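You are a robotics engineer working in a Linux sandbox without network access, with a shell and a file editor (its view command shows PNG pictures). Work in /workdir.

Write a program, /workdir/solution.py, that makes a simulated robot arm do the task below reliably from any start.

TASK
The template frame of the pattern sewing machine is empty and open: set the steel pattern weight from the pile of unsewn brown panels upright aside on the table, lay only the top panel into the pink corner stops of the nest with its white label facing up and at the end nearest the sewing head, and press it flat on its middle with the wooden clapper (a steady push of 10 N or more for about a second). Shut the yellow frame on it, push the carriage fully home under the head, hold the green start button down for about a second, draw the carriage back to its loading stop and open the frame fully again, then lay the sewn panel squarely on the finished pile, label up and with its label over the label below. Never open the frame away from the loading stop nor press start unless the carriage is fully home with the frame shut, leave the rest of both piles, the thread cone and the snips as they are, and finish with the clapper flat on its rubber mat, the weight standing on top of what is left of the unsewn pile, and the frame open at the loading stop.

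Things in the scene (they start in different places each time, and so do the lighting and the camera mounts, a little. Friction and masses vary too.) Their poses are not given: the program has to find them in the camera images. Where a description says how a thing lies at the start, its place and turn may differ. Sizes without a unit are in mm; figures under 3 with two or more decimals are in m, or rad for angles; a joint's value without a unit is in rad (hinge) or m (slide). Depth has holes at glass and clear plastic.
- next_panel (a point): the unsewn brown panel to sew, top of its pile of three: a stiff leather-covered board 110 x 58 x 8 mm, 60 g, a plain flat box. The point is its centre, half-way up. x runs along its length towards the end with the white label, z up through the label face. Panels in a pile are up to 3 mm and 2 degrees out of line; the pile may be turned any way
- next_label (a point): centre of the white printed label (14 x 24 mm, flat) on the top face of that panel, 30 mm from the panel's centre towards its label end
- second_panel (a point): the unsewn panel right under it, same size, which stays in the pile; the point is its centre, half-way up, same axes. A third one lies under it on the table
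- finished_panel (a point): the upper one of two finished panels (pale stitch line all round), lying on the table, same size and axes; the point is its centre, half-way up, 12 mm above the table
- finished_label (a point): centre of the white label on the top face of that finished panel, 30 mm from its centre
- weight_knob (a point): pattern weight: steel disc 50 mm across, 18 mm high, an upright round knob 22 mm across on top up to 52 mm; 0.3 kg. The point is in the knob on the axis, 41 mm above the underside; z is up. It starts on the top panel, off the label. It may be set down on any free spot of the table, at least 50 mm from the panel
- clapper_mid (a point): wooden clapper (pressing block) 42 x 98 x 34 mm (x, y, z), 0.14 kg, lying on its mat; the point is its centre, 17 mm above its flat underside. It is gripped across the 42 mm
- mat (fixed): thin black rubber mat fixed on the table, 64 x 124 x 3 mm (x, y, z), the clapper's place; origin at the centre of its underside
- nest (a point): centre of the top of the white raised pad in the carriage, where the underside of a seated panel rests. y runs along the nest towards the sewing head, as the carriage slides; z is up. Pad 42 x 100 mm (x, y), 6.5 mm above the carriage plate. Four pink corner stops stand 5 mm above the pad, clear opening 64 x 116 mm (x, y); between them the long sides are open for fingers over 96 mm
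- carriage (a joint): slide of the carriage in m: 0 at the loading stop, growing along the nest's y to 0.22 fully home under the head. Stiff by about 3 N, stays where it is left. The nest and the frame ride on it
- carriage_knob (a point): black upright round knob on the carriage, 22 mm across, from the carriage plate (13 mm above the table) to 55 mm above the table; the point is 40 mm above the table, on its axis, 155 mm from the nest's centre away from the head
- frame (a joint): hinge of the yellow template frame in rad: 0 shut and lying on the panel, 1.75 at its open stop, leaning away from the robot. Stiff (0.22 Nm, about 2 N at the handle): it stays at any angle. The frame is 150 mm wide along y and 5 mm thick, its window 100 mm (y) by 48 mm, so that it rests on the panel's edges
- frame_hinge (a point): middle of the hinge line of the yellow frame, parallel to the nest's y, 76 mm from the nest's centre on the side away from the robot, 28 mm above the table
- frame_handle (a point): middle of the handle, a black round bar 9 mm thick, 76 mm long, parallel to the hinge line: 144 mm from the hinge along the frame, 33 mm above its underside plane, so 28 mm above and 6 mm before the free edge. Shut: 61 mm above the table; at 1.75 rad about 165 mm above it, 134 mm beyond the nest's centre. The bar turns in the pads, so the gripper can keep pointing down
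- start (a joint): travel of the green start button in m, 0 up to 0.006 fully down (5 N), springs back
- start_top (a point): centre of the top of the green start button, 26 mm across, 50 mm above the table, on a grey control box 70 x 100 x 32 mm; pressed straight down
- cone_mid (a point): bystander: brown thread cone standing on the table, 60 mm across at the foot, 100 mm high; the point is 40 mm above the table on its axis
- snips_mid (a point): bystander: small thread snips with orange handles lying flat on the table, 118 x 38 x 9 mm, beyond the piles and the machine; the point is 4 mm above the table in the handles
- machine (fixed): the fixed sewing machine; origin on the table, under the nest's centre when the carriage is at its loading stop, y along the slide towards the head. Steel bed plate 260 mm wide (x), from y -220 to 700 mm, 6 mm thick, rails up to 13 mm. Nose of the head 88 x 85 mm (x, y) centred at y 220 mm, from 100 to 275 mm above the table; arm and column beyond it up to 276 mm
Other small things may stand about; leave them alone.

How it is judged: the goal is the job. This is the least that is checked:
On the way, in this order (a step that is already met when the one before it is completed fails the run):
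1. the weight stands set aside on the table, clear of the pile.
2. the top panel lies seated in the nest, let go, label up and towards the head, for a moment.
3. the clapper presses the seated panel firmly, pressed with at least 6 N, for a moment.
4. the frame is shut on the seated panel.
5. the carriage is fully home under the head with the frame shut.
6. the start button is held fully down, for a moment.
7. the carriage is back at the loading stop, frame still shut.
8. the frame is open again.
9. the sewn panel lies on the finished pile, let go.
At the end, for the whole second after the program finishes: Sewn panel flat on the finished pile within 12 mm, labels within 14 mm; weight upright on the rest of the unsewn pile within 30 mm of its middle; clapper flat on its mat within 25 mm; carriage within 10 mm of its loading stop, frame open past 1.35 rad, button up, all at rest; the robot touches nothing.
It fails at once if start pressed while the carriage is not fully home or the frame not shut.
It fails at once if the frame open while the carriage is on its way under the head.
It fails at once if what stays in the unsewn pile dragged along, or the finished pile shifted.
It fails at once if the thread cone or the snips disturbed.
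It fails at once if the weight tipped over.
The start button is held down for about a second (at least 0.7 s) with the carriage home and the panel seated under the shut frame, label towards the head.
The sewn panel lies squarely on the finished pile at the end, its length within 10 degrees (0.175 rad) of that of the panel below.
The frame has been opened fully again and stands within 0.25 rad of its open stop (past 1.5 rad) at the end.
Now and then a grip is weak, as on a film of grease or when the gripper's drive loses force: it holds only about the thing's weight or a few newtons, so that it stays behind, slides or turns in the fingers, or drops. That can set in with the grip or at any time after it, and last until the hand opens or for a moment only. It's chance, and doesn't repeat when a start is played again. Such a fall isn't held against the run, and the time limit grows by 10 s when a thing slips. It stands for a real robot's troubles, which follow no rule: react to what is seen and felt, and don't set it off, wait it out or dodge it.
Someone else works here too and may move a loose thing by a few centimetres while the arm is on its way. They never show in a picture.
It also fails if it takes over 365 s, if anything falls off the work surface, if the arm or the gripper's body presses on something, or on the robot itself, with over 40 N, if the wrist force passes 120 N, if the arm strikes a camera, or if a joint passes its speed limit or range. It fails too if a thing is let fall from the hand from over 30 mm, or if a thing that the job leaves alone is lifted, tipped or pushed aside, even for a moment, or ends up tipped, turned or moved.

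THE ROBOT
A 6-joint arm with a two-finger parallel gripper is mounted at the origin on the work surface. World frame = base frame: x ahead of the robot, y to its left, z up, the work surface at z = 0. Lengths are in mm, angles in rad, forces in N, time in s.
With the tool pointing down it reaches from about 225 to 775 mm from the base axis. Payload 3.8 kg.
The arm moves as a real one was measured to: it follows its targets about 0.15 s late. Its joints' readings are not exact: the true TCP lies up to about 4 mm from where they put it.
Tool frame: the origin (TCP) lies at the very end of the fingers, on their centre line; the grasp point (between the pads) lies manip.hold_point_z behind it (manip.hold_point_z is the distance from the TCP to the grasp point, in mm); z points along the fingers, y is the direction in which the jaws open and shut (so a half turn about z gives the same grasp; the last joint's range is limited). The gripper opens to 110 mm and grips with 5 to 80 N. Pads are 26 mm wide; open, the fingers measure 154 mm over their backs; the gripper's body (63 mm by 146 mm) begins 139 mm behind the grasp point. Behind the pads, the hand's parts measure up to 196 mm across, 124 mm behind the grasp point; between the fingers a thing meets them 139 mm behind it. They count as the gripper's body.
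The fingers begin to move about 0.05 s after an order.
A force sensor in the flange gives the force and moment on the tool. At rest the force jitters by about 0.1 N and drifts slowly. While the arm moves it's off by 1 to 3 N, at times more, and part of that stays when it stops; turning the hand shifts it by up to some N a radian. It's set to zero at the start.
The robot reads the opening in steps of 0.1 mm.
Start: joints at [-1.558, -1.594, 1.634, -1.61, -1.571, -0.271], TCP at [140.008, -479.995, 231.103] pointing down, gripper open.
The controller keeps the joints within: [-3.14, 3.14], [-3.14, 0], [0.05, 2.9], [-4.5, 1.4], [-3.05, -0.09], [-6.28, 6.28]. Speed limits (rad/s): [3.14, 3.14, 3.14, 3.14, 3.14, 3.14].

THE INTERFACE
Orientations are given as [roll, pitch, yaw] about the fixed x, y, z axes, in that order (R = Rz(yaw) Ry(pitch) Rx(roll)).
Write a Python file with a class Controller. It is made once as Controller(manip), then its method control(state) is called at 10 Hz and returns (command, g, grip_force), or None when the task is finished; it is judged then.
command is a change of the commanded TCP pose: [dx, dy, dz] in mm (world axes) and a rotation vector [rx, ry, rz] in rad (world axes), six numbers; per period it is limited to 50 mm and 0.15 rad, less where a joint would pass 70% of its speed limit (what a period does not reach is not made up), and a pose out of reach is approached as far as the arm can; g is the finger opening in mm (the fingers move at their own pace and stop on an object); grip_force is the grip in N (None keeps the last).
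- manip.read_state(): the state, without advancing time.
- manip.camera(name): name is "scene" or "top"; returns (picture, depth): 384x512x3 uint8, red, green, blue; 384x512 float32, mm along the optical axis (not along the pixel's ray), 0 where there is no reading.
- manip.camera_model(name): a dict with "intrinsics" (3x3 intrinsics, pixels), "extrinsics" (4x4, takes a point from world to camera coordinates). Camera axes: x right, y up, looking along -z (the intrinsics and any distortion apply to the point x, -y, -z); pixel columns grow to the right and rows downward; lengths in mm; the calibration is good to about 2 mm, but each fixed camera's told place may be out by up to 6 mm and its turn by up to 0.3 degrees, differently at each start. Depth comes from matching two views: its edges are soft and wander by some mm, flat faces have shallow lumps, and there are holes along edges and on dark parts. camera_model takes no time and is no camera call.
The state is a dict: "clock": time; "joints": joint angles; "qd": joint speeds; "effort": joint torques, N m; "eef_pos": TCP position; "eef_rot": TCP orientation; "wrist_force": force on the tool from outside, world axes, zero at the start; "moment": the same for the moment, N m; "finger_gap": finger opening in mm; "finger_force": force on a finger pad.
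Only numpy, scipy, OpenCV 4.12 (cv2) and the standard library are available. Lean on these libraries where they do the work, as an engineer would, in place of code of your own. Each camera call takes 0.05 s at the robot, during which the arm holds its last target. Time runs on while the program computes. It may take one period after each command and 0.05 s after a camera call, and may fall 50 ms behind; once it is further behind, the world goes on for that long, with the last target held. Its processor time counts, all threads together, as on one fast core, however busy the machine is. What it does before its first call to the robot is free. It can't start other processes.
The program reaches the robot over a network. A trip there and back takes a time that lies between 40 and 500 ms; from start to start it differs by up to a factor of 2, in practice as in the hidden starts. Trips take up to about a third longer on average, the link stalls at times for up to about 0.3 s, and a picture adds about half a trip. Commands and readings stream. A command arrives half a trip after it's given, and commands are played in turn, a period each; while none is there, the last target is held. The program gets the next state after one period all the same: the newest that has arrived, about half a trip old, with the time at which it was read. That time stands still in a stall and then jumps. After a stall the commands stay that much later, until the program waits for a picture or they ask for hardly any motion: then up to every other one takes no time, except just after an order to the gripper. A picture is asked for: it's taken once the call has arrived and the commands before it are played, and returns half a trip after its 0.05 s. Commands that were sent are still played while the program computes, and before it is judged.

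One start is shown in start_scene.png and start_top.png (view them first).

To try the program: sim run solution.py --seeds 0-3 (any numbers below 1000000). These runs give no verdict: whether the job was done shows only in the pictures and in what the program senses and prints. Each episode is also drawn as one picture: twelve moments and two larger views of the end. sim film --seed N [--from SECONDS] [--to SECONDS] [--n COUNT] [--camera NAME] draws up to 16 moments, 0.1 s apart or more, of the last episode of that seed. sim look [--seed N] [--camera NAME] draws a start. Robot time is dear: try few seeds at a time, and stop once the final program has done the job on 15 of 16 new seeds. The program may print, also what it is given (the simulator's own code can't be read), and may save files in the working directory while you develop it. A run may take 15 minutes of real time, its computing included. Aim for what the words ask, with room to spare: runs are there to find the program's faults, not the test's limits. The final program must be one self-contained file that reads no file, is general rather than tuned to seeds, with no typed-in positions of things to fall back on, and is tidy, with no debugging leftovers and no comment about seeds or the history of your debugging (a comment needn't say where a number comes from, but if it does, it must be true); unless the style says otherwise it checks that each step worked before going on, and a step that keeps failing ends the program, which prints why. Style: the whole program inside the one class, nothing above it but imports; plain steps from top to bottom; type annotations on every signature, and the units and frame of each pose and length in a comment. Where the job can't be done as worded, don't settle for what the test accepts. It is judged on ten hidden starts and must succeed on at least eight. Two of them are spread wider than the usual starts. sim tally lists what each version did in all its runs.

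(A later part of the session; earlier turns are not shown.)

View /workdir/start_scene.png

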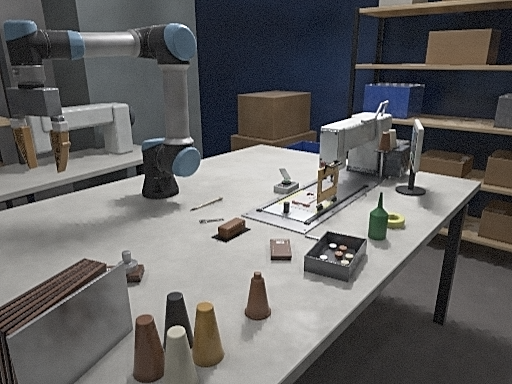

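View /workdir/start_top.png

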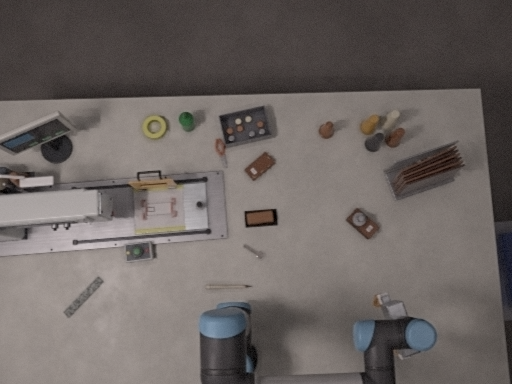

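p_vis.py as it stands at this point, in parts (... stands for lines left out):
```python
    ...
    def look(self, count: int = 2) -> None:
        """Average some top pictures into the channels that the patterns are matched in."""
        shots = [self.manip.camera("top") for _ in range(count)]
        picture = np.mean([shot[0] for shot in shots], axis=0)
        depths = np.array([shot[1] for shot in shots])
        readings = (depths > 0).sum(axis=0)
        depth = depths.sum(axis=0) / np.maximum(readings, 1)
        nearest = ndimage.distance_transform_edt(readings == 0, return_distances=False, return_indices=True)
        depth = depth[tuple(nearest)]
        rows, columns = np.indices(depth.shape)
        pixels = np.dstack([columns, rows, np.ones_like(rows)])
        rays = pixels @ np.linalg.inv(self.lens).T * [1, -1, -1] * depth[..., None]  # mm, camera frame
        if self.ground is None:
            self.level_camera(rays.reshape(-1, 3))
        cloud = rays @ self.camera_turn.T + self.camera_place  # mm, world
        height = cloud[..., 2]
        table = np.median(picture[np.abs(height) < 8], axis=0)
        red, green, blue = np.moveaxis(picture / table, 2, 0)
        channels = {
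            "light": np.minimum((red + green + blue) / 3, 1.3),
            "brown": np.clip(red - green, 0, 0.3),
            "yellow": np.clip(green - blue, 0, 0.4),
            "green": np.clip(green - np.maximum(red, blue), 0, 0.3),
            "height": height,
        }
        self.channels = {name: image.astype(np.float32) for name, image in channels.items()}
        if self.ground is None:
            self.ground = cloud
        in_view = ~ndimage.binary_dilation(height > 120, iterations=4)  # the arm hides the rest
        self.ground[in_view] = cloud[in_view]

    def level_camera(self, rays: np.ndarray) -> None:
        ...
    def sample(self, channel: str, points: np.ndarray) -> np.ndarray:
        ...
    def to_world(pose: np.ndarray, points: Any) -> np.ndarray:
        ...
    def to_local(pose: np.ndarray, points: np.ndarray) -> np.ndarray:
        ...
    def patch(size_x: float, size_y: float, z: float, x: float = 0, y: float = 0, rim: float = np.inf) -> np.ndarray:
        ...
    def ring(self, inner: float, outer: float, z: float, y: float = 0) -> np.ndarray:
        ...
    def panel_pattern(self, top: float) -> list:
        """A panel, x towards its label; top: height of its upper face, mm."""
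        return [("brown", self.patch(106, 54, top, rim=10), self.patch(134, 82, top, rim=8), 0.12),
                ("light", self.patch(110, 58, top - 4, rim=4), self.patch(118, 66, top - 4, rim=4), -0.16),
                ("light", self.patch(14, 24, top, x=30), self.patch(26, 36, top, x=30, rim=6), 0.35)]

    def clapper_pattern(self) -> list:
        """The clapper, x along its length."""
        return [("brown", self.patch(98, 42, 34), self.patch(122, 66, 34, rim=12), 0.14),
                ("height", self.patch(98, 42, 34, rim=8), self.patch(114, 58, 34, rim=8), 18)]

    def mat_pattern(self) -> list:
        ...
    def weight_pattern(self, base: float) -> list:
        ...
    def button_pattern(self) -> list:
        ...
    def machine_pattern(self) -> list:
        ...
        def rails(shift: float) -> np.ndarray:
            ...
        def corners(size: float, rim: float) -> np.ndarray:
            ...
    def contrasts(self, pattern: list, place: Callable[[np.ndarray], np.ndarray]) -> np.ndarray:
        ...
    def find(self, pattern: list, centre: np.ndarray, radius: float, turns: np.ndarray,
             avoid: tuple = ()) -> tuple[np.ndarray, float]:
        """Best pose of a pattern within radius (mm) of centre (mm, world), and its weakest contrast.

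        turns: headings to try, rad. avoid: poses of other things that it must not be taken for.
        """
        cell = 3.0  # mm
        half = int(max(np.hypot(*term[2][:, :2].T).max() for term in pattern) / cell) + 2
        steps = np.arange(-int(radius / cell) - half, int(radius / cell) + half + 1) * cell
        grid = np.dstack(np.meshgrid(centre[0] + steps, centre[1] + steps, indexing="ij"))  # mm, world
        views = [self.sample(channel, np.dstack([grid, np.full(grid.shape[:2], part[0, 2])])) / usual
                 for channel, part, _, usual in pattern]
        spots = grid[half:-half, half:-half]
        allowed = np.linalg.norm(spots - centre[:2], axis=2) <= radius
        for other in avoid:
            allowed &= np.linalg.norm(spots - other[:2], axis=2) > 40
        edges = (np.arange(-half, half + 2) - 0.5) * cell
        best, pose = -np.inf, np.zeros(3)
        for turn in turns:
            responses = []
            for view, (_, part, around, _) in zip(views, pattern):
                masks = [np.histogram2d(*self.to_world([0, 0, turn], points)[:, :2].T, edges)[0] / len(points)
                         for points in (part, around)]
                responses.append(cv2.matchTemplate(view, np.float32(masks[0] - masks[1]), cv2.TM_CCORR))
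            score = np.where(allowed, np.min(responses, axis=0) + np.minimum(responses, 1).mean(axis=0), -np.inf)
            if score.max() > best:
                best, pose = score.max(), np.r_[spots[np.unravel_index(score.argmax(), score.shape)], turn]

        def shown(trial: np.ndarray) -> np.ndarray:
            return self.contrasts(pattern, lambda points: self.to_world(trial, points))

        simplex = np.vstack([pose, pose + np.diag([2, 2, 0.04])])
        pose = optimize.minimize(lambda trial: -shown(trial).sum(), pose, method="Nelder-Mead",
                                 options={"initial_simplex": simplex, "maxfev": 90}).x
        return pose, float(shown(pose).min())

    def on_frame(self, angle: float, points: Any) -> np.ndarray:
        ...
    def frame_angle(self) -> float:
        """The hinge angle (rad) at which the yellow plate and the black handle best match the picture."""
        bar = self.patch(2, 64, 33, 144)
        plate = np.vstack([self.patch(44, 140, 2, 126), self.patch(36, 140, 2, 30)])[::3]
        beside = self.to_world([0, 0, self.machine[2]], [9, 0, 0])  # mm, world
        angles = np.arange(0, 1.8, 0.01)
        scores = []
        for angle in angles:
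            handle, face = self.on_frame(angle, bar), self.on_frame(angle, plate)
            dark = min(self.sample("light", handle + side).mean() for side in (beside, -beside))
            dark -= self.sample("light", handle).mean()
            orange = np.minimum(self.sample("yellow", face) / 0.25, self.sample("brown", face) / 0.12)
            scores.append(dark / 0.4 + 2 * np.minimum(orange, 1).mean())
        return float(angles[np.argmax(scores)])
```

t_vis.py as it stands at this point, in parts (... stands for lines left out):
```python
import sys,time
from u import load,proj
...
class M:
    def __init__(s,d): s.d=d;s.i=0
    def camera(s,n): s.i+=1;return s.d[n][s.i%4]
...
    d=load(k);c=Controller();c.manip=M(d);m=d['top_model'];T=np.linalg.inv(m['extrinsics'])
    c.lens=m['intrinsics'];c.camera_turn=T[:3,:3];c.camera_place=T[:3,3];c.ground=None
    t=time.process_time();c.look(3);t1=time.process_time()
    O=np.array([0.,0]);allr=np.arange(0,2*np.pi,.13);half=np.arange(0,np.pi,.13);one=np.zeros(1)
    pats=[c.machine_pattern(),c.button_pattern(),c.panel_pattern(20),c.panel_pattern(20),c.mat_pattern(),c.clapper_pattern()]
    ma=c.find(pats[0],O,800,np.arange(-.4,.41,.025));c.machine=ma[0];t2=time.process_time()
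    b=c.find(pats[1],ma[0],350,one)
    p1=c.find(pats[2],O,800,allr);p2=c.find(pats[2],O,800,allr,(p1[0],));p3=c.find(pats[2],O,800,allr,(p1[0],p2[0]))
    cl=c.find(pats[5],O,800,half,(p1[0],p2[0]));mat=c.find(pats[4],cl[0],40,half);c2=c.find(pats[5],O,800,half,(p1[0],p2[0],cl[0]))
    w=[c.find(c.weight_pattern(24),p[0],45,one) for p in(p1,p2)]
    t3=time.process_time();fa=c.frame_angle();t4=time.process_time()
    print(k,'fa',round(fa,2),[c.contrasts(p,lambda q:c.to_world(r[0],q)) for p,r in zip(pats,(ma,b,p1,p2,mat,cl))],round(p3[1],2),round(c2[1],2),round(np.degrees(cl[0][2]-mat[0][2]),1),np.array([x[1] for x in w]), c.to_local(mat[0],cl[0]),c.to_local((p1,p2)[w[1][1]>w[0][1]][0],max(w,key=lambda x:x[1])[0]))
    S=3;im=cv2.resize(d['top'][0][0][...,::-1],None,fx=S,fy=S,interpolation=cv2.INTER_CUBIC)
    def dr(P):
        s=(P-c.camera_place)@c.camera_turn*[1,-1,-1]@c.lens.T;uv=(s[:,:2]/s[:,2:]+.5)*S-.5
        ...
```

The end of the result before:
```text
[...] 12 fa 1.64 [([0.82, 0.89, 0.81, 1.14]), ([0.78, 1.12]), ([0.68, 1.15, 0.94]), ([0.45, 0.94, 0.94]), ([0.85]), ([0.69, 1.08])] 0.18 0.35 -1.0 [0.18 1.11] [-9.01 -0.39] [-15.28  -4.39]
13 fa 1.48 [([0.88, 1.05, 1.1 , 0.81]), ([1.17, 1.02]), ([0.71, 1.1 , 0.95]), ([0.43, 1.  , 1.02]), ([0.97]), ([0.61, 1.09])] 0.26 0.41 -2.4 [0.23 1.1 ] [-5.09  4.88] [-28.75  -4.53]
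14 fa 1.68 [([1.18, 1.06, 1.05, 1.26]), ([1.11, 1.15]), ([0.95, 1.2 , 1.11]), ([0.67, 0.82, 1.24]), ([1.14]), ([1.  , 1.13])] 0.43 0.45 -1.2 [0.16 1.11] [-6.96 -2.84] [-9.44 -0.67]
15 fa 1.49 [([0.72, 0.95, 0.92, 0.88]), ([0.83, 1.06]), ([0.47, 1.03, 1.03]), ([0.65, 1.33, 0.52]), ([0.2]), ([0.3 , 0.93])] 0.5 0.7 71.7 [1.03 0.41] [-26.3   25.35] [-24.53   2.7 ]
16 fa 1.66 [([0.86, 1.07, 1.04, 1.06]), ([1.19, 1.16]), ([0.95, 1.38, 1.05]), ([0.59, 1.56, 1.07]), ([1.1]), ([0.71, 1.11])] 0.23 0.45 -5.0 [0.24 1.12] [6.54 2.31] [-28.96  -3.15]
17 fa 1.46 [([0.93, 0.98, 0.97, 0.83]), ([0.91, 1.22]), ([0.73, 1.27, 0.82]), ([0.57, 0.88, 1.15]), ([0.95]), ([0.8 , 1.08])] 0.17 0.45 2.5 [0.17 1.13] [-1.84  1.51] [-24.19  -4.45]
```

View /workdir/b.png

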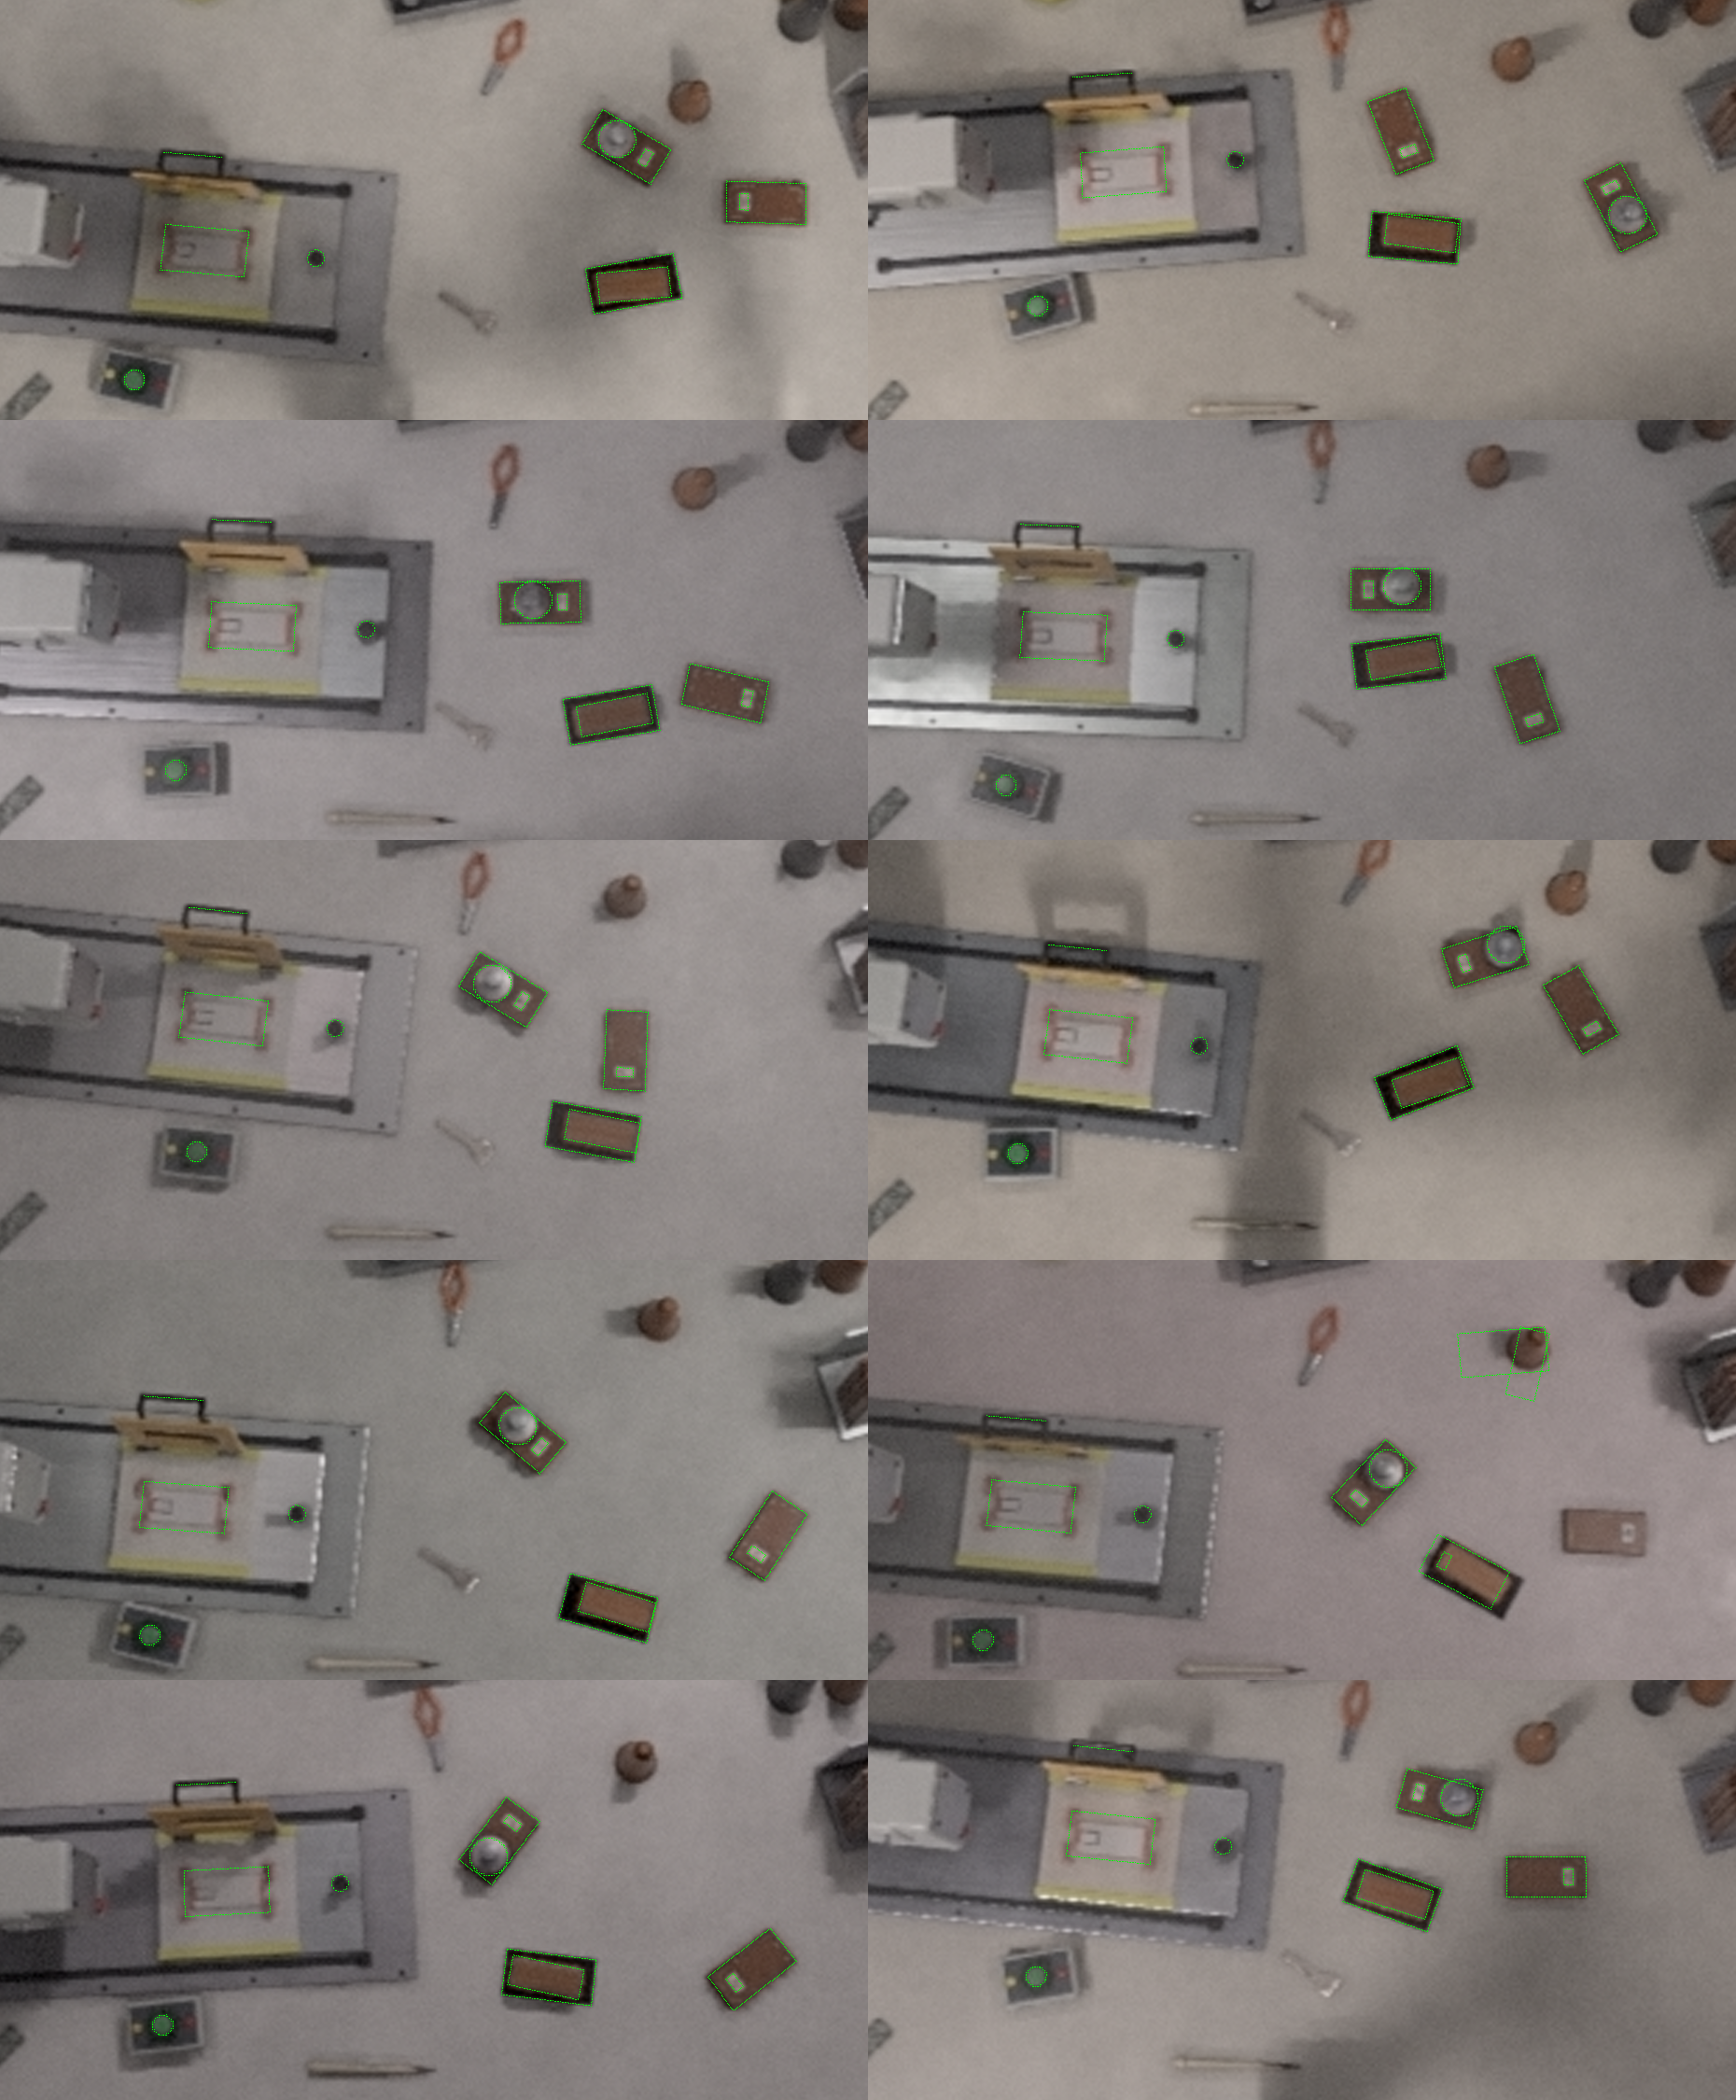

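```bash
cd /workdir; python3 - <<'E'
s=open('p_vis.py').read()
s=s.replace('''            "brown": np.clip(red - green, 0, 0.3),
''','''            "brown": np.clip(red - green, 0, 0.16) * (height < 60),
            "orange": np.clip(np.minimum((green - blue) / 0.25, (red - green) / 0.12), 0, 1),
''')
s=s.replace('''            orange = np.minimum(self.sample("yellow", face) / 0.25, self.sample("brown", face) / 0.12)
''','').replace('np.minimum(orange, 1).mean()','self.sample("orange", face).mean()')
s=s.replace("rim=8), 0.12)","rim=8), 0.08)").replace("rim=12), 0.14)","rim=12), 0.09)").replace("other[:2], axis=2) > 40","other[:2], axis=2) > 50")
open('p_vis.py','w').write(s)
s=open('t_vis.py').read()
s=s.replace("    p1=c.find(pats[2],O,800,allr);p2=c.find(pats[2],O,800,allr,(p1[0],));p3=c.find(pats[2],O,800,allr,(p1[0],p2[0]))","    cl=c.find(pats[5]+pats[4],O,800,half);p1=c.find(pats[2],O,800,allr,(cl[0],));p2=c.find(pats[2],O,800,allr,(cl[0],p1[0],));p3=c.find(pats[2],O,800,allr,(cl[0],p1[0],p2[0]))").replace("cl=c.find(pats[5],O,800,half,(p1[0],p2[0]));","cl=c.find(pats[5],cl[0],40,half);")
open('t_vis.py','w').write(s)
E
OMP_NUM_THREADS=1 OPENBLAS_NUM_THREADS=1 python3 t_vis.py | sed 's/array//g;s/, dtype=float32//g'
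cat > p_exp.py <<'E'
    KNOB_Y=-155
    def __init__(s,manip):
        s.manip=manip;m=manip.camera_model('top');T=np.linalg.inv(m['extrinsics'])
        s.lens=m['intrinsics'];s.camera_turn=T[:3,:3];s.camera_place=T[:3,3].copy();s.ground=None
        s.g=110;s.f=20;s.gen=s.run();s.log=False;s.n=0
    def control(s,st):
        s.st=st;s.n+=1
        if s.n==1: s.t=np.r_[st['eef_pos'],st['eef_rot'][2]]
        d=next(s.gen,None)
        if d is None: return None
        if s.log: print(s.n,'%.2f'%st['clock'],'cmd',s.L(s.t),'pos',s.L(st['eef_pos']),'F',st['wrist_force'].round(1),'g %.0f %.1f %.1f'%(s.g,st['finger_gap'],st['finger_force']))
        s.t=s.t+d
        return np.r_[d[:3],0,0,d[3]],s.g,s.f
    def L(s,p): return np.r_[s.to_local(s.machine,p),p[2]].round(2)
    def mv(s,p,yaw,v=250):
        a=s.t.copy();b=np.r_[s.to_world(s.machine,p),s.machine[2]+yaw];D=np.linalg.norm((b-a)[:3])
        n=int(10*max(1.57*D/v,np.sqrt(D/200),abs(b-a)[3]*1.2))+1
        for i in range(n): yield a+(b-a)*(1-np.cos(np.pi*(i+1)/n))/2-s.t
    def wait(s,n):
        for i in range(n): yield np.zeros(4)
    def run(s):
        s.look(3);s.machine=s.find(s.machine_pattern(),np.zeros(2),800,np.arange(-.4,.41,.05))[0];print(s.machine)
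        s.g=0
        yield from s.mv([-40,-240,130],np.pi/2);yield from s.mv([0,0,100],np.pi/2)
        s.log=True
        yield from s.mv([0,0,27],np.pi/2);yield from s.wait(10)
        F=s.st['wrist_force']
        while s.st['wrist_force'][2]-F[2]<4 and s.t[2]>10: yield np.array([0,0,-.4,0])
        yield from s.wait(10)
        s.log=False
        yield from s.mv([0,0,80],np.pi/2);s.g=60;yield from s.mv([0,-155,80],np.pi/2);yield from s.mv([5,-155,32],np.pi/2);yield from s.wait(8)
        s.log=True;s.g=0;s.f=5;yield from s.wait(18);s.f=20;yield from s.wait(10);s.g=60;yield from s.wait(8);s.log=False
        yield from s.mv([0,-163,32],np.pi);yield from s.wait(8)
        s.log=True;s.g=0;s.f=5;yield from s.wait(18);s.f=20;yield from s.wait(8)
        while s.st['wrist_force'][1]<10 and s.L(s.t)[1]>-185: yield np.r_[s.to_world([0,0,s.machine[2]],[0,-.5,0]),0]
        yield from s.wait(10)
E
cat p_head.py p_exp.py p_vis.py > exp.py; sim run exp.py --seeds 1
```

```text
0 fa 1.65 [([1.26, 1.13, 1.23, 1.15]), ([1.1 , 1.25]), ([0.92, 1.25, 1.08]), ([1.41, 1.06, 1.18]), ([1.09]), ([1.09, 1.15])] 0.49 0.38 0.4 [1.1 0.2] [ 7.79 -2.85] [-18.67   5.98]
1 fa 1.63 [([0.86, 1.09, 1.06, 0.85]), ([1.15, 1.13]), ([1.2 , 1.42, 0.84]), ([0.77, 1.11, 0.92]), ([1.07]), ([0.94, 1.1 ])] 0.43 0.33 -0.1 [0.2 1.1] [-1.64 -0.76] [-20.03  -1.81]
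2 fa 1.57 [([0.97, 1.14, 1.  , 1.05]), ([0.83, 1.13]), ([1.41, 1.08, 1.37]), ([1.  , 1.3 , 1.37]), ([1.09]), ([1.09, 1.14])] 0.38 0.3 1.2 [0.2  1.02] [ 4.5  -3.27] [-20.4    3.44]
3 fa 1.63 [([1.01, 0.92, 1.03, 1.07]), ([1.04, 1.2 ]), ([1.35, 1.27, 1.15]), ([0.88, 1.35, 1.1 ]), ([1.1]), ([1.07, 1.15])] 0.51 0.32 4.2 [0.28 1.  ] [5.83 0.81] [-14.99   2.1 ]
4 fa 1.62 [([0.96, 1.11, 1.12, 0.89]), ([1.19, 1.12]), ([1.05, 0.95, 0.91]), ([0.72, 1.25, 0.95]), ([1.07]), ([1.03, 1.09])] 0.46 0.37 3.4 [0.06 1.  ] [-0.92  2.01] [-22.91   3.21]
5 fa 1.45 [([1.04, 0.98, 0.98, 0.81]), ([1.18, 1.16]), ([1.01, 1.03, 0.89]), ([0.65, 1.1 , 0.71]), ([0.8]), ([0.9, 1.1])] 0.33 0.9 -1.5 [0.18 1.05] [5.99 1.8 ] [-20.64  -5.35]
6 fa 1.55 [([0.95, 0.97, 1.1 , 0.99]), ([0.81, 1.18]), ([1.33, 1.57, 1.14]), ([0.83, 1.53, 1.13]), ([0.98]), ([0.99, 1.12])] 0.55 0.35 4.9 [0.24 1.1 ] [ 3.77 -1.55] [-25.62  -3.1 ]
7 fa 1.63 [([0.93, 1.06, 1.06, 0.89]), ([0.99, 1.1 ]), ([1.32, 1.04, 1.09]), ([0.86, 1.31, 1.04]), ([0.98]), ([1.03, 1.09])] 0.51 0.22 1.6 [0.22 1.03] [ 5.68 -1.36] [-25.72   3.54]
8 fa 1.56 [([0.88, 0.77, 0.7 , 0.78]), ([0.92, 1.09]), ([1.28, 1.32, 0.88]), ([0.73, 0.85, 0.89]), ([0.95]), ([1.  , 1.11])] 0.37 0.34 -4.9 [0.26 1.1 ] [4.08 4.04] [-16.37  -1.79]
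9 fa 1.52 [([1.41, 1.13, 1.1 , 1.01]), ([1.03, 1.12]), ([1.41, 1.07, 1.13]), ([0.91, 1.02, 1.12]), ([1.]), ([1.08, 1.12])] 0.24 0.35 -2.7 [0.16 1.  ] [-6.61 -2.73] [-14.16   1.65]
10 fa 1.63 [([1.12, 1.03, 0.95, 0.9 ]), ([0.93, 1.19]), ([1.09, 1.18, 0.95]), ([0.79, 1.45, 1.  ]), ([0.96]), ([0.85, 1.13])] 0.42 0.33 1.7 [0.2  1.19] [0.12 1.71] [-10.89   0.91]
11 fa 1.69 [([1.24, 0.91, 0.7 , 1.36]), ([0.68, 1.23]), ([1.05, 1.1 , 0.94]), ([0.73, 1.4 , 0.89]), ([0.94]), ([1.05, 1.08])] 0.43 0.27 4.0 [0.22 1.06] [-5.16  0.28] [-14.57  -1.6 ]
12 fa 1.64 [([0.82, 0.89, 0.81, 1.14]), ([0.78, 1.12]), ([1.02, 1.15, 0.94]), ([0.68, 0.94, 0.94]), ([0.85]), ([1.05, 1.08])] 0.43 0.1 -0.6 [0.18 1.11] [-8.74 -0.43] [-15.1   -4.46]
13 fa 1.48 [([0.88, 1.05, 1.1 , 0.81]), ([1.17, 1.02]), ([1.06, 1.1 , 0.95]), ([0.65, 1.  , 1.02]), ([0.97]), ([0.94, 1.09])] 0.31 0.29 -2.8 [0.23 1.1 ] [-5.24  4.87] [-28.57  -4.4 ]
14 fa 1.68 [([1.18, 1.06, 1.05, 1.26]), ([1.11, 1.15]), ([1.42, 1.2 , 1.11]), ([1.  , 0.83, 1.24]), ([1.14]), ([1.15, 1.13])] 0.47 0.29 -0.8 [0.16 1.11] [-6.68 -3.07] [-9.35 -0.58]
15 fa 1.49 [([0.72, 0.95, 0.92, 0.88]), ([0.83, 1.06]), ([0.71, 1.03, 1.03]), ([0.84, 1.09, 0.5 ]), ([0.99]), ([1.02, 1.1 ])] 0.36 0.22 -5.1 [1.03 0.19] [ 5.19 -3.35] [-24.42   2.51]
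16 fa 1.66 [([0.86, 1.07, 1.04, 1.06]), ([1.19, 1.16]), ([1.42, 1.38, 1.05]), ([0.88, 1.56, 1.07]), ([1.1]), ([1.03, 1.11])] 0.56 0.05 -5.6 [0.24 1.12] [6.44 2.05] [-28.96  -3.15]
17 fa 1.46 [([0.93, 0.98, 0.97, 0.83]), ([0.91, 1.22]), ([1.1 , 1.27, 0.82]), ([0.86, 0.88, 1.14]), ([0.95]), ([1.03, 1.08])] 0.25 0.4 2.7 [0.17 1.13] [-1.66  1.38] [-24.32  -4.61]
seed 1: ran (29.84 s, 0.57 s of it while the program computed)
  peaks (forces smoothed over 0.04 s; joint_speed as a share of its limit): {'wrist_N': 21.89, 'joint_speed': 0.41}
  printed:
    [5.32685486e+02 2.04864158e+02 8.80696829e-02]
    54 6.77 cmd [  0.   0. 100.] pos [ -5.09 -31.99 104.03] F [-0.4  0.1  0.4] g 0 0.5 0.0
    55 6.88 cmd [ 0.    0.   96.39] pos [ -2.76 -17.35 102.18] F [-0.1  0.3 -0. ] g 0 0.5 0.0
    56 6.97 cmd [ 0.    0.   86.26] pos [ -1.37  -8.56 101.13] F [-0.4  0.7  0.5] g 0 0.5 0.0
    57 7.07 cmd [ 0.    0.   71.62] pos [ -0.49  -3.02 100.28] F [-0.4 -0.5  0.2] g 0 0.5 0.0
    58 7.17 cmd [ 0.    0.   55.38] pos [-4.000e-02 -8.300e-01  9.814e+01] F [-0.8  0.3  0.4] g 0 0.5 0.0
    59 7.24 cmd [ 0.    0.   40.74] pos [ 0.13 -0.28 93.87] F [-0.7 -0.3  0.3] g 0 0.5 0.0
    60 7.33 cmd [ 0.    0.   30.61] pos [ 2.90e-01 -6.00e-02  8.48e+01] F [-0.7 -0.1  0.9] g 0 0.5 0.0
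    61 7.47 cmd [ 0.  0. 27.] pos [ 0.29  0.   66.28] F [-0.1 -0.6  1. ] g 0 0.5 0.0
    62 7.57 cmd [ 0.  0. 27.] pos [1.900e-01 1.000e-02 5.141e+01] F [-1.  -0.1 -0.3] g 0 0.5 0.0
    63 7.67 cmd [ 0.  0. 27.] pos [-3.000e-02 -0.000e+00  3.808e+01] F [-0.3 -0.6 -0.6] g 0 0.5 0.0
    64 7.76 cmd [ 0.  0. 27.] pos [-1.400e-01 -2.000e-02  3.171e+01] F [-0.1 -0.7  0.3] g 0 0.5 0.0
    65 7.86 cmd [ 0.  0. 27.] pos [-1.400e-01 -1.000e-02  2.829e+01] F [-0.4 -0.3 -0.4] g 0 0.5 0.0
    66 7.94 cmd [ 0.  0. 27.] pos [-0.08 -0.   27.41] F [-0.1 -0.6  0.2] g 0 0.5 0.0
    67 8.07 cmd [ 0.  0. 27.] pos [-1.000e-02 -1.000e-02  2.707e+01] F [-0.1 -0.2  0.4] g 0 0.5 0.0
    68 8.17 cmd [ 0.  0. 27.] pos [-1.000e-02  1.000e-02  2.702e+01] F [-0.1 -0.3  0.5] g 0 0.5 0.0
    69 8.25 cmd [ 0.  0. 27.] pos [ 0.    0.   27.01] F [-0.1 -0.5  0.5] g 0 0.5 0.0
    70 8.35 cmd [ 0.  0. 27.] pos [-0.0e+00 -1.0e-02  2.7e+01] F [-0.1 -0.4  0.6] g 0 0.5 0.0
    71 8.46 cmd [ 0.  0. 27.] pos [ 0.  0. 27.] F [-0.3 -0.4  0.8] g 0 0.5 0.0
    72 8.56 cmd [ 0.   0.  26.6] pos [-0.0e+00  1.0e-02  2.7e+01] F [-0.2 -0.7  0.5] g 0 0.5 0.0
    73 8.66 cmd [ 0.   0.  26.2] pos [-1.0e-02 -1.0e-02  2.7e+01] F [-0.2 -0.5  0.5] g 0 0.5 0.0
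    74 8.76 cmd [ 0.   0.  25.8] pos [-0.0e+00  1.0e-02  2.7e+01] F [-0.1 -0.3  0.9] g 0 0.5 0.0
    75 8.85 cmd [ 0.   0.  25.4] pos [0.000e+00 2.000e-02 2.684e+01] F [-0.2 -0.2  0.7] g 0 0.5 0.0
    76 8.96 cmd [ 0.  0. 25.] pos [1.000e-02 0.000e+00 2.649e+01] F [-0.8 -0.1  0.3] g 0 0.5 0.0
    77 9.07 cmd [ 0.   0.  24.6] pos [1.000e-02 0.000e+00 2.609e+01] F [-0.4 -0.1  0.3] g 0 0.5 0.0
    78 9.15 cmd [ 0.   0.  24.2] pos [-0.000e+00  1.000e-02  2.575e+01] F [-0.  -0.5  0.7] g 0 0.5 0.0
    79 9.27 cmd [ 0.   0.  23.8] pos [0.000e+00 1.000e-02 2.529e+01] F [-0.2  0.1  0.3] g 0 0.5 0.0
    80 9.37 cmd [ 0.   0.  23.4] pos [-0.    0.   24.88] F [-0.3 -0.1  0.6] g 0 0.5 0.0
    81 9.43 cmd [ 0.  0. 23.] pos [1.000e-02 0.000e+00 2.463e+01] F [-0.3 -0.   0.2] g 0 0.5 0.0
    82 9.57 cmd [ 0.   0.  22.6] pos [-0.000e+00  1.000e-02  2.409e+01] F [-0.2 -0.2  0.5] g 0 0.5 0.0
    83 9.67 cmd [ 0.   0.  22.2] pos [ 0.   -0.   23.69] F [-0.2  0.1  0.5] g 0 0.5 0.0
    84 9.77 cmd [ 0.   0.  21.8] pos [ 0.    0.   23.29] F [-0.4  0.1  1. ] g 0 0.5 0.0
    85 9.85 cmd [ 0.   0.  21.4] pos [-0.    0.   22.95] F [-1.  -0.   0.6] g 0 0.5 0.0
    86 9.97 cmd [ 0.  0. 21.] pos [-1.000e-02  0.000e+00  2.248e+01] F [-1.  -0.3 -0.1] g 0 0.5 0.0
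    87 10.07 cmd [ 0.   0.  20.6] pos [1.000e-02 0.000e+00 2.209e+01] F [-0.5 -0.   0. ] g 0 0.5 0.0
    88 10.17 cmd [ 0.   0.  20.2] pos [-0.   -0.   21.69] F [-0.4 -0.2  0.9] g 0 0.5 0.0
    89 10.27 cmd [ 0.   0.  19.8] pos [-0.   -0.   21.29] F [-0.1 -0.3  0. ] g 0 0.5 0.0
    90 10.37 cmd [ 0.   0.  19.4] pos [ 2.000e-02 -1.000e-02  2.091e+01] F [-0.6 -0.4  1.5] g 0 0.5 0.7
    91 10.46 cmd [ 0.  0. 19.] pos [9.000e-02 1.000e-02 2.068e+01] F [-1.5 -0.2  4.5] g 0 0.5 2.1
    92 10.57 cmd [ 0.   0.  18.6] pos [1.800e-01 1.000e-02 2.046e+01] F [-2.9 -0.4  7.9] g 0 0.5 3.9
    93 10.65 cmd [ 0.   0.  18.6] pos [2.300e-01 1.000e-02 2.028e+01] F [-3.9 -0.6 11.1] g 0 0.5 5.3
    94 10.77 cmd [ 0.   0.  18.6] pos [3.200e-01 2.000e-02 2.006e+01] F [-5.5 -1.4 15.1] g 0 0.5 7.5
    95 10.87 cmd [ 0.   0.  18.6] pos [ 0.38  0.03 19.87] F [-7.  -1.3 18.7] g 0 0.5 9.3
    96 10.97 cmd [ 0.   0.  18.6] pos [ 0.41  0.04 19.81] F [-7.5 -1.5 20.2] g 0 0.5 10.0
    97 11.06 cmd [ 0.   0.  18.6] pos [ 0.42  0.04 19.8 ] F [-7.6 -1.5 20.5] g 0 0.5 10.1
    98 11.17 cmd [ 0.   0.  18.6] pos [ 0.43  0.04 19.8 ] F [-7.4 -1.8 20.6] g 0 0.5 10.2
    99 11.24 cmd [ 0.   0.  18.6] pos [ 0.42  0.04 19.79] F [-7.8 -1.3 20.3] g 0 0.5 10.2
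    100 11.36 cmd [ 0.   0.  18.6] pos [ 0.44  0.04 19.81] F [-7.7 -1.5 20.9] g 0 0.5 10.2
    101 11.47 cmd [ 0.   0.  18.6] pos [ 0.43  0.04 19.79] F [-7.4 -1.5 20.5] g 0 0.5 10.2
    131 14.45 cmd [   5. -155.   32.] pos [   4.99 -155.01   32.01] F [-0.9  0.   0.4] g 0 60.0 0.0
    132 14.57 cmd [   5. -155.   32.] pos [   5.   -154.99   32.  ] F [-0.9 -0.1  0.4] g 0 60.0 0.0
    133 14.67 cmd [   5. -155.   32.] pos [   4.99 -155.     32.  ] F [-0.4  0.1  0.3] g 0 60.0 0.0
    134 14.74 cmd [   5. -155.   32.] pos [   5. -155.   32.] F [-0.7 -0.   0.5] g 0 60.0 0.0
    135 14.87 cmd [   5. -155.   32.] pos [   5. -155.   32.] F [-0.7  0.2  0. ] g 0 24.5 0.0
    136 14.96 cmd [   5. -155.   32.] pos [   4.59 -155.     31.86] F [-4.6 -0.2  2.1] g 0 20.4 5.0
    137 15.07 cmd [   5. -155.   32.] pos [   4.59 -155.     31.88] F [-4.7 -0.1  2.4] g 0 20.4 5.0
    138 15.17 cmd [   5. -155.   32.] pos [   4.59 -155.     31.87] F [-4.9 -0.2  2.3] g 0 20.4 5.0
    139 15.27 cmd [   5. -155.   32.] pos [   4.59 -155.01   31.88] F [-4.9 -0.2  2.4] g 0 20.4 5.0
    140 15.37 cmd [   5. -155.   32.] pos [   4.58 -155.01   31.87] F [-4.7 -0.5  2.5] g 0 20.4 5.0
    141 15.45 cmd [   5. -155.   32.] pos [   4.59 -155.     31.88] F [-4.6 -0.6  2.2] g 0 20.4 5.0
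    142 15.53 cmd [   5. -155.   32.] pos [   4.59 -155.     31.88] F [-4.7 -0.3  2.1] g 0 20.4 5.0
    143 15.66 cmd [   5. -155.   32.] pos [   4.6  -155.     31.88] F [-4.5 -0.2  2.3] g 0 20.4 5.0
    144 15.76 cmd [   5. -155.   32.] pos [   4.6  -155.01   31.88] F [-4.7 -0.3  2.2] g 0 20.4 5.0
    145 15.85 cmd [   5. -155.   32.] pos [   4.59 -155.     31.88] F [-4.5 -0.2  2.5] g 0 20.4 5.0
    146 15.97 cmd [   5. -155.   32.] pos [   4.59 -155.     31.88] F [-4.8 -0.1  2.2] g 0 20.4 5.0
    147 16.05 cmd [   5. -155.   32.] pos [   4.6  -155.01   31.88] F [-4.6 -0.2  2.2] g 0 20.4 5.0
    148 16.17 cmd [   5. -155.   32.] pos [   4.6  -155.     31.88] F [-4.6 -0.3  2.3] g 0 20.4 5.0
    149 16.27 cmd [   5. -155.   32.] pos [   4.6  -155.     31.88] F [-5.  -0.3  2.3] g 0 20.4 5.0
    150 16.35 cmd [   5. -155.   32.] pos [   4.59 -154.99   31.87] F [-4.8 -0.4  2.1] g 0 20.4 5.0
    151 16.47 cmd [   5. -155.   32.] pos [   4.59 -155.01   31.88] F [-4.7 -0.3  2.4] g 0 20.4 5.0
    152 16.57 cmd [   5. -155.   32.] pos [   4.46 -155.01   31.86] F [-6.6 -0.7  3.5] g 0 19.4 20.0
    153 16.67 cmd [   5. -155.   32.] pos [   4.47 -155.01   31.86] F [-6.4 -0.6  3.4] g 0 19.4 20.0
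    154 16.76 cmd [   5. -155.   32.] pos [   4.47 -155.     31.87] F [-6.4 -0.7  3.4] g 0 19.4 20.0
    155 16.86 cmd [   5. -155.   32.] pos [   4.46 -155.01   31.86] F [-6.5 -0.5  3.5] g 0 19.4 20.0
    156 16.96 cmd [   5. -155.   32.] pos [   4.46 -155.02   31.86] F [-6.3 -0.8  3.4] g 0 19.4 20.0
    157 17.06 cmd [   5. -155.   32.] pos [   4.47 -155.01   31.87] F [-6.5 -0.8  3.9] g 0 19.4 20.0
    158 17.16 cmd [   5. -155.   32.] pos [   4.47 -155.     31.88] F [-6.4 -0.7  3.7] g 0 19.4 20.0
    159 17.27 cmd [   5. -155.   32.] pos [   4.46 -155.01   31.87] F [-6.3 -0.6  3.4] g 60 19.4 20.0
    160 17.36 cmd [   5. -155.   32.] pos [   4.47 -155.01   31.87] F [-6.3 -0.6  3.8] g 60 19.4 20.0
    161 17.46 cmd [   5. -155.   32.] pos [   4.46 -155.     31.86] F [-6.4 -0.7  3.7] g 60 19.4 20.0
    162 17.56 cmd [   5. -155.   32.] pos [   4.47 -155.     31.86] F [-6.  -0.7  2.6] g 60 20.0 7.5
    163 17.67 cmd [   5. -155.   32.] pos [   5.   -155.     32.02] F [-0.8  0.2  0.2] g 60 49.6 0.0
    164 17.77 cmd [   5. -155.   32.] pos [   5. -155.   32.] F [-0.8 -0.   0.1] g 60 58.7 0.0
    165 17.85 cmd [   5. -155.   32.] pos [   4.99 -155.     32.  ] F [-0.5  0.2  0.3] g 60 59.8 0.0
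    166 17.97 cmd [   5. -155.   32.] pos [   5. -155.   32.] F [-0.5  0.3  0.3] g 60 60.0 0.0
    194 20.76 cmd [   0. -163.   32.] pos [   0.   -163.     32.01] F [1.6 5.  0.1] g 0 60.0 0.0
    195 20.86 cmd [   0. -163.   32.] pos [   0.   -163.     32.01] F [ 1.7  4.7 -0.4] g 0 60.0 0.0
    196 20.98 cmd [   0. -163.   32.] pos [-1.0000e-02 -1.6299e+02  3.2010e+01] F [ 2.   4.9 -0.3] g 0 60.0 0.0
    197 21.07 cmd [   0. -163.   32.] pos [   0.   -163.     32.01] F [ 1.7  5.2 -0. ] g 0 58.4 0.0
    198 21.17 cmd [   0. -163.   32.] pos [-2.0000e-02 -1.6237e+02  3.1940e+01] F [ 0.9 16.   0.7] g 0 31.1 4.8
    199 21.27 cmd [   0. -163.   32.] pos [-5.0000e-02 -1.6324e+02  3.1970e+01] F [ 1.6  3.5 -0.9] g 0 20.4 5.0
    200 21.37 cmd [   0. -163.   32.] pos [-5.0000e-02 -1.6325e+02  3.1960e+01] F [ 1.6  3.9 -0.6] g 0 20.4 5.0
    201 21.47 cmd [   0. -163.   32.] pos [-4.0000e-02 -1.6325e+02  3.1970e+01] F [ 1.2  3.7 -0.7] g 0 20.4 5.0
    202 21.57 cmd [   0. -163.   32.] pos [-5.0000e-02 -1.6324e+02  3.1970e+01] F [ 1.1  3.6 -0.6] g 0 20.4 5.0
    203 21.67 cmd [   0. -163.   32.] pos [-4.0000e-02 -1.6325e+02  3.1960e+01] F [ 1.   3.7 -0.4] g 0 20.4 5.0
    204 21.77 cmd [   0. -163.   32.] pos [-3.0000e-02 -1.6325e+02  3.1970e+01] F [ 1.1  3.8 -0.4] g 0 20.4 5.0
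    205 21.86 cmd [   0. -163.   32.] pos [-5.0000e-02 -1.6325e+02  3.1970e+01] F [ 1.1  4.1 -0.4] g 0 20.4 5.0
    206 21.96 cmd [   0. -163.   32.] pos [-5.0000e-02 -1.6324e+02  3.1960e+01] F [ 1.2  3.7 -0.6] g 0 20.4 5.0
    207 22.07 cmd [   0. -163.   32.] pos [-4.0000e-02 -1.6325e+02  3.1970e+01] F [ 1.4  3.9 -0.4] g 0 20.4 5.0
    208 22.16 cmd [   0. -163.   32.] pos [-5.0000e-02 -1.6325e+02  3.1970e+01] F [ 1.3  3.8 -0.5] g 0 20.4 5.0
    209 22.27 cmd [   0. -163.   32.] pos [-4.0000e-02 -1.6325e+02  3.1980e+01] F [ 1.4  3.6 -0.6] g 0 20.4 5.0
    210 22.37 cmd [   0. -163.   32.] pos [-5.0000e-02 -1.6325e+02  3.1960e+01] F [ 1.3  3.9 -0.5] g 0 20.4 5.0
    211 22.46 cmd [   0. -163.   32.] pos [-3.0000e-02 -1.6325e+02  3.1970e+01] F [ 1.3  3.5 -0.5] g 0 20.4 5.0
    212 22.57 cmd [   0. -163.   32.] pos [-5.0000e-02 -1.6325e+02  3.1970e+01] F [ 1.1  3.8 -0.7] g 0 20.4 5.0
    213 22.67 cmd [   0. -163.   32.] pos [-4.0000e-02 -1.6325e+02  3.1970e+01] F [ 1.3  3.7 -0.7] g 0 20.4 5.0
    214 22.77 cmd [   0. -163.   32.] pos [-3.0000e-02 -1.6325e+02  3.1970e+01] F [ 1.2  3.8 -0.4] g 0 20.4 5.0
    215 22.87 cmd [   0. -163.   32.] pos [-4.0000e-02 -1.6327e+02  3.1980e+01] F [ 1.4  3.4 -0.6] g 0 19.4 20.0
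    216 22.94 cmd [   0. -163.   32.] pos [-5.0000e-02 -1.6328e+02  3.1960e+01] F [ 1.5  3.7 -0.8] g 0 19.4 20.0
    217 23.03 cmd [   0. -163.   32.] pos [-4.0000e-02 -1.6328e+02  3.1970e+01] F [ 1.3  3.4 -0.8] g 0 19.4 20.0
    218 23.17 cmd [   0. -163.   32.] pos [-4.0000e-02 -1.6327e+02  3.1970e+01] F [ 1.4  3.3 -0.4] g 0 19.4 20.0
    219 23.26 cmd [   0. -163.   32.] pos [-4.0000e-02 -1.6328e+02  3.1970e+01] F [ 1.7  3.4 -0.7] g 0 19.4 20.0
    220 23.37 cmd [   0. -163.   32.] pos [-5.0000e-02 -1.6327e+02  3.1970e+01] F [ 1.5  3.2 -0.5] g 0 19.4 20.0
    221 23.47 cmd [   0.  -163.5   32. ] pos [-4.0000e-02 -1.6328e+02  3.1970e+01] F [ 1.2  3.5 -0.3] g 0 19.4 20.0
    222 23.53 cmd [   0. -164.   32.] pos [-4.0000e-02 -1.6328e+02  3.1980e+01] F [ 1.3  3.4 -0.6] g 0 19.4 20.0
    223 23.67 cmd [   0.  -164.5   32. ] pos [-4.0000e-02 -1.6328e+02  3.1970e+01] F [ 1.3  3.5 -0.6] g 0 19.4 20.0
    224 23.77 cmd [   0. -165.   32.] pos [-4.0000e-02 -1.6333e+02  3.1970e+01] F [ 1.4  5.3 -0.1] g 0 19.4 20.0
    225 23.86 cmd [   0.  -165.5   32. ] pos [-4.0000e-02 -1.6341e+02  3.1950e+01] F [0.7 7.6 0.4] g 0 19.4 20.0
    226 23.96 cmd [   0. -166.   32.] pos [-4.0000e-02 -1.6372e+02  3.1950e+01] F [ 1.3  7.9 -0.1] g 0 19.4 20.0
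    227 24.06 cmd [   0.  -166.5   32. ] pos [-4.000e-02 -1.642e+02  3.195e+01] F [ 0.9  7.8 -0.3] g 0 19.4 20.0
    228 24.17 cmd [   0. -167.   32.] pos [-4.0000e-02 -1.6473e+02  3.1950e+01] F [0.6 8.1 0.4] g 0 19.4 20.0
    229 24.26 cmd [   0.  -167.5   32. ] pos [-4.0000e-02 -1.6519e+02  3.1950e+01] F [0.8 7.9 0.5] g 0 19.4 20.0
    230 24.37 cmd [   0. -168.   32.] pos [-3.0000e-02 -1.6574e+02  3.1950e+01] F [1.1 8.1 0.1] g 0 19.4 20.0
    231 24.48 cmd [   0.  -168.5   32. ] pos [-4.0000e-02 -1.6629e+02  3.1960e+01] F [ 0.9  7.7 -0.2] g 0 19.4 20.0
    232 24.57 cmd [   0. -169.   32.] pos [-2.0000e-02 -1.6674e+02  3.1960e+01] F [ 1.   7.9 -0. ] g 0 19.4 20.0
    233 24.67 cmd [   0.  -169.5   32. ] pos [-2.0000e-02 -1.6724e+02  3.1960e+01] F [1.4 8.  0.2] g 0 19.4 20.0
    234 24.77 cmd [   0. -170.   32.] pos [-2.0000e-02 -1.6774e+02  3.1960e+01] F [1.4 7.9 0.1] g 0 19.4 20.0
    235 24.87 cmd [   0.  -170.5   32. ] pos [-3.0000e-02 -1.6824e+02  3.1950e+01] F [1.2 7.6 0.3] g 0 19.4 20.0
    236 24.97 cmd [   0. -171.   32.] pos [-2.0000e-02 -1.6874e+02  3.1960e+01] F [ 1.4  7.9 -0.2] g 0 19.4 20.0
    237 25.06 cmd [   0.  -171.5   32. ] pos [-1.0000e-02 -1.6919e+02  3.1960e+01] F [ 1.4  8.  -0.4] g 0 19.4 20.0
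    238 25.17 cmd [   0. -172.   32.] pos [-2.0000e-02 -1.6974e+02  3.1960e+01] F [1.6 7.9 0.4] g 0 19.4 20.0
    239 25.27 cmd [   0.  -172.5   32. ] pos [-1.0000e-02 -1.7024e+02  3.1970e+01] F [1.6 7.9 0.5] g 0 19.4 20.0
    240 25.37 cmd [   0. -173.   32.] pos [-1.0000e-02 -1.7073e+02  3.1960e+01] F [ 1.4  8.  -0.2] g 0 19.4 20.0
    241 25.47 cmd [   0.  -173.5   32. ] pos [-1.0000e-02 -1.7123e+02  3.1960e+01] F [1.3 7.9 0. ] g 0 19.4 20.0
    242 25.56 cmd [   0. -174.   32.] pos [-1.0000e-02 -1.7169e+02  3.1950e+01] F [ 1.6  7.8 -0.4] g 0 19.4 20.0
    243 25.67 cmd [   0.  -174.5   32. ] pos [-1.0000e-02 -1.7223e+02  3.1960e+01] F [ 1.9  7.9 -0.1] g 0 19.4 20.0
    244 25.75 cmd [   0. -175.   32.] pos [  -0.   -172.65   31.96] F [ 2.   8.1 -0.2] g 0 19.4 20.0
    245 25.87 cmd [   0.  -175.5   32. ] pos [-1.0000e-02 -1.7324e+02  3.1950e+01] F [ 1.5  8.5 -0.4] g 0 19.4 20.0
    246 25.96 cmd [   0. -176.   32.] pos [  -0.   -173.7    31.96] F [ 1.9  8.  -0.3] g 0 19.4 20.0
    247 26.06 cmd [   0.  -176.5   32. ] pos [   0.   -174.18   31.96] F [ 2.5  7.4 -0.4] g 0 19.4 20.0
    248 26.17 cmd [   0. -177.   32.] pos [   0.   -174.73   31.96] F [ 1.2  7.9 -0.4] g 0 19.4 20.0
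    249 26.27 cmd [   0.  -177.5   32. ] pos [ 1.0000e-02 -1.7523e+02  3.1960e+01] F [ 1.8  7.7 -0.4] g 0 19.4 20.0
    250 26.37 cmd [   0. -178.   32.] pos [ 1.0000e-02 -1.7573e+02  3.1960e+01] F [ 1.8  8.  -0.5] g 0 19.4 20.0
    251 26.47 cmd [   0.  -178.5   32. ] pos [ 1.0000e-02 -1.7623e+02  3.1950e+01] F [ 1.6  7.8 -0.8] g 0 19.4 20.0
    252 26.57 cmd [   0. -179.   32.] pos [ 2.0000e-02 -1.7674e+02  3.1970e+01] F [ 1.9  7.8 -0.7] g 0 19.4 20.0
    253 26.67 cmd [   0.  -179.5   32. ] pos [ 2.0000e-02 -1.7724e+02  3.1960e+01] F [1.8 7.5 0.1] g 0 19.4 20.0
    254 26.77 cmd [   0. -180.   32.] pos [ 2.0000e-02 -1.7774e+02  3.1960e+01] F [1.7 7.4 0.1] g 0 19.4 20.0
    255 26.80 cmd [   0.  -180.5   32. ] pos [ 2.000e-02 -1.779e+02  3.195e+01] F [1.5 7.2 0.1] g 0 19.4 20.0
    256 26.97 cmd [   0. -181.   32.] pos [ 3.0000e-02 -1.7874e+02  3.1960e+01] F [ 1.4  7.6 -0.7] g 0 19.4 20.0
    257 27.06 cmd [   0.  -181.5   32. ] pos [ 2.0000e-02 -1.7918e+02  3.1960e+01] F [ 1.8  8.  -0.3] g 0 19.4 20.0
    258 27.17 cmd [   0. -182.   32.] pos [ 3.0000e-02 -1.7939e+02  3.1950e+01] F [ 1.6 10.   0.4] g 0 19.4 20.0
    259 27.26 cmd [   0.  -182.5   32. ] pos [ 3.0000e-02 -1.7947e+02  3.1940e+01] F [ 1.  12.2  0.5] g 0 19.4 20.0
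    260 27.37 cmd [   0.  -182.5   32. ] pos [ 2.0000e-02 -1.7957e+02  3.1930e+01] F [ 0.7 15.5  1.4] g 0 19.4 20.0
    261 27.46 cmd [   0.  -182.5   32. ] pos [ 3.0000e-02 -1.7966e+02  3.1910e+01] F [ 0.3 17.8  1.6] g 0 19.4 20.0
    262 27.57 cmd [   0.  -182.5   32. ] pos [ 3.0000e-02 -1.7977e+02  3.1890e+01] F [-0.2 21.   2.1] g 0 19.4 20.0
    263 27.65 cmd [   0.  -182.5   32. ] pos [ 2.0000e-02 -1.7983e+02  3.1870e+01] F [-0.1 22.6  2.3] g 0 19.4 20.0
    264 27.74 cmd [   0.  -182.5   32. ] pos [ 3.0000e-02 -1.7985e+02  3.1870e+01] F [-0.2 23.2  3.2] g 0 19.4 20.0
    265 27.86 cmd [   0.  -182.5   32. ] pos [ 3.0000e-02 -1.7986e+02  3.1870e+01] F [-0.  23.3  2.9] g 0 19.4 20.0
    266 27.98 cmd [   0.  -182.5   32. ] pos [ 3.0000e-02 -1.7986e+02  3.1870e+01] F [-0.2 23.6  2.9] g 0 19.4 20.0
    267 28.07 cmd [   0.  -182.5   32. ] pos [ 3.0000e-02 -1.7986e+02  3.1870e+01] F [-0.1 23.5  3. ] g 0 19.4 20.0
    268 28.17 cmd [   0.  -182.5   32. ] pos [ 3.0000e-02 -1.7986e+02  3.1870e+01] F [-0.  23.6  2.9] g 0 19.4 20.0
seed 1 drawn, picture: /workdir/pics/film_21_1.png
1 run
```

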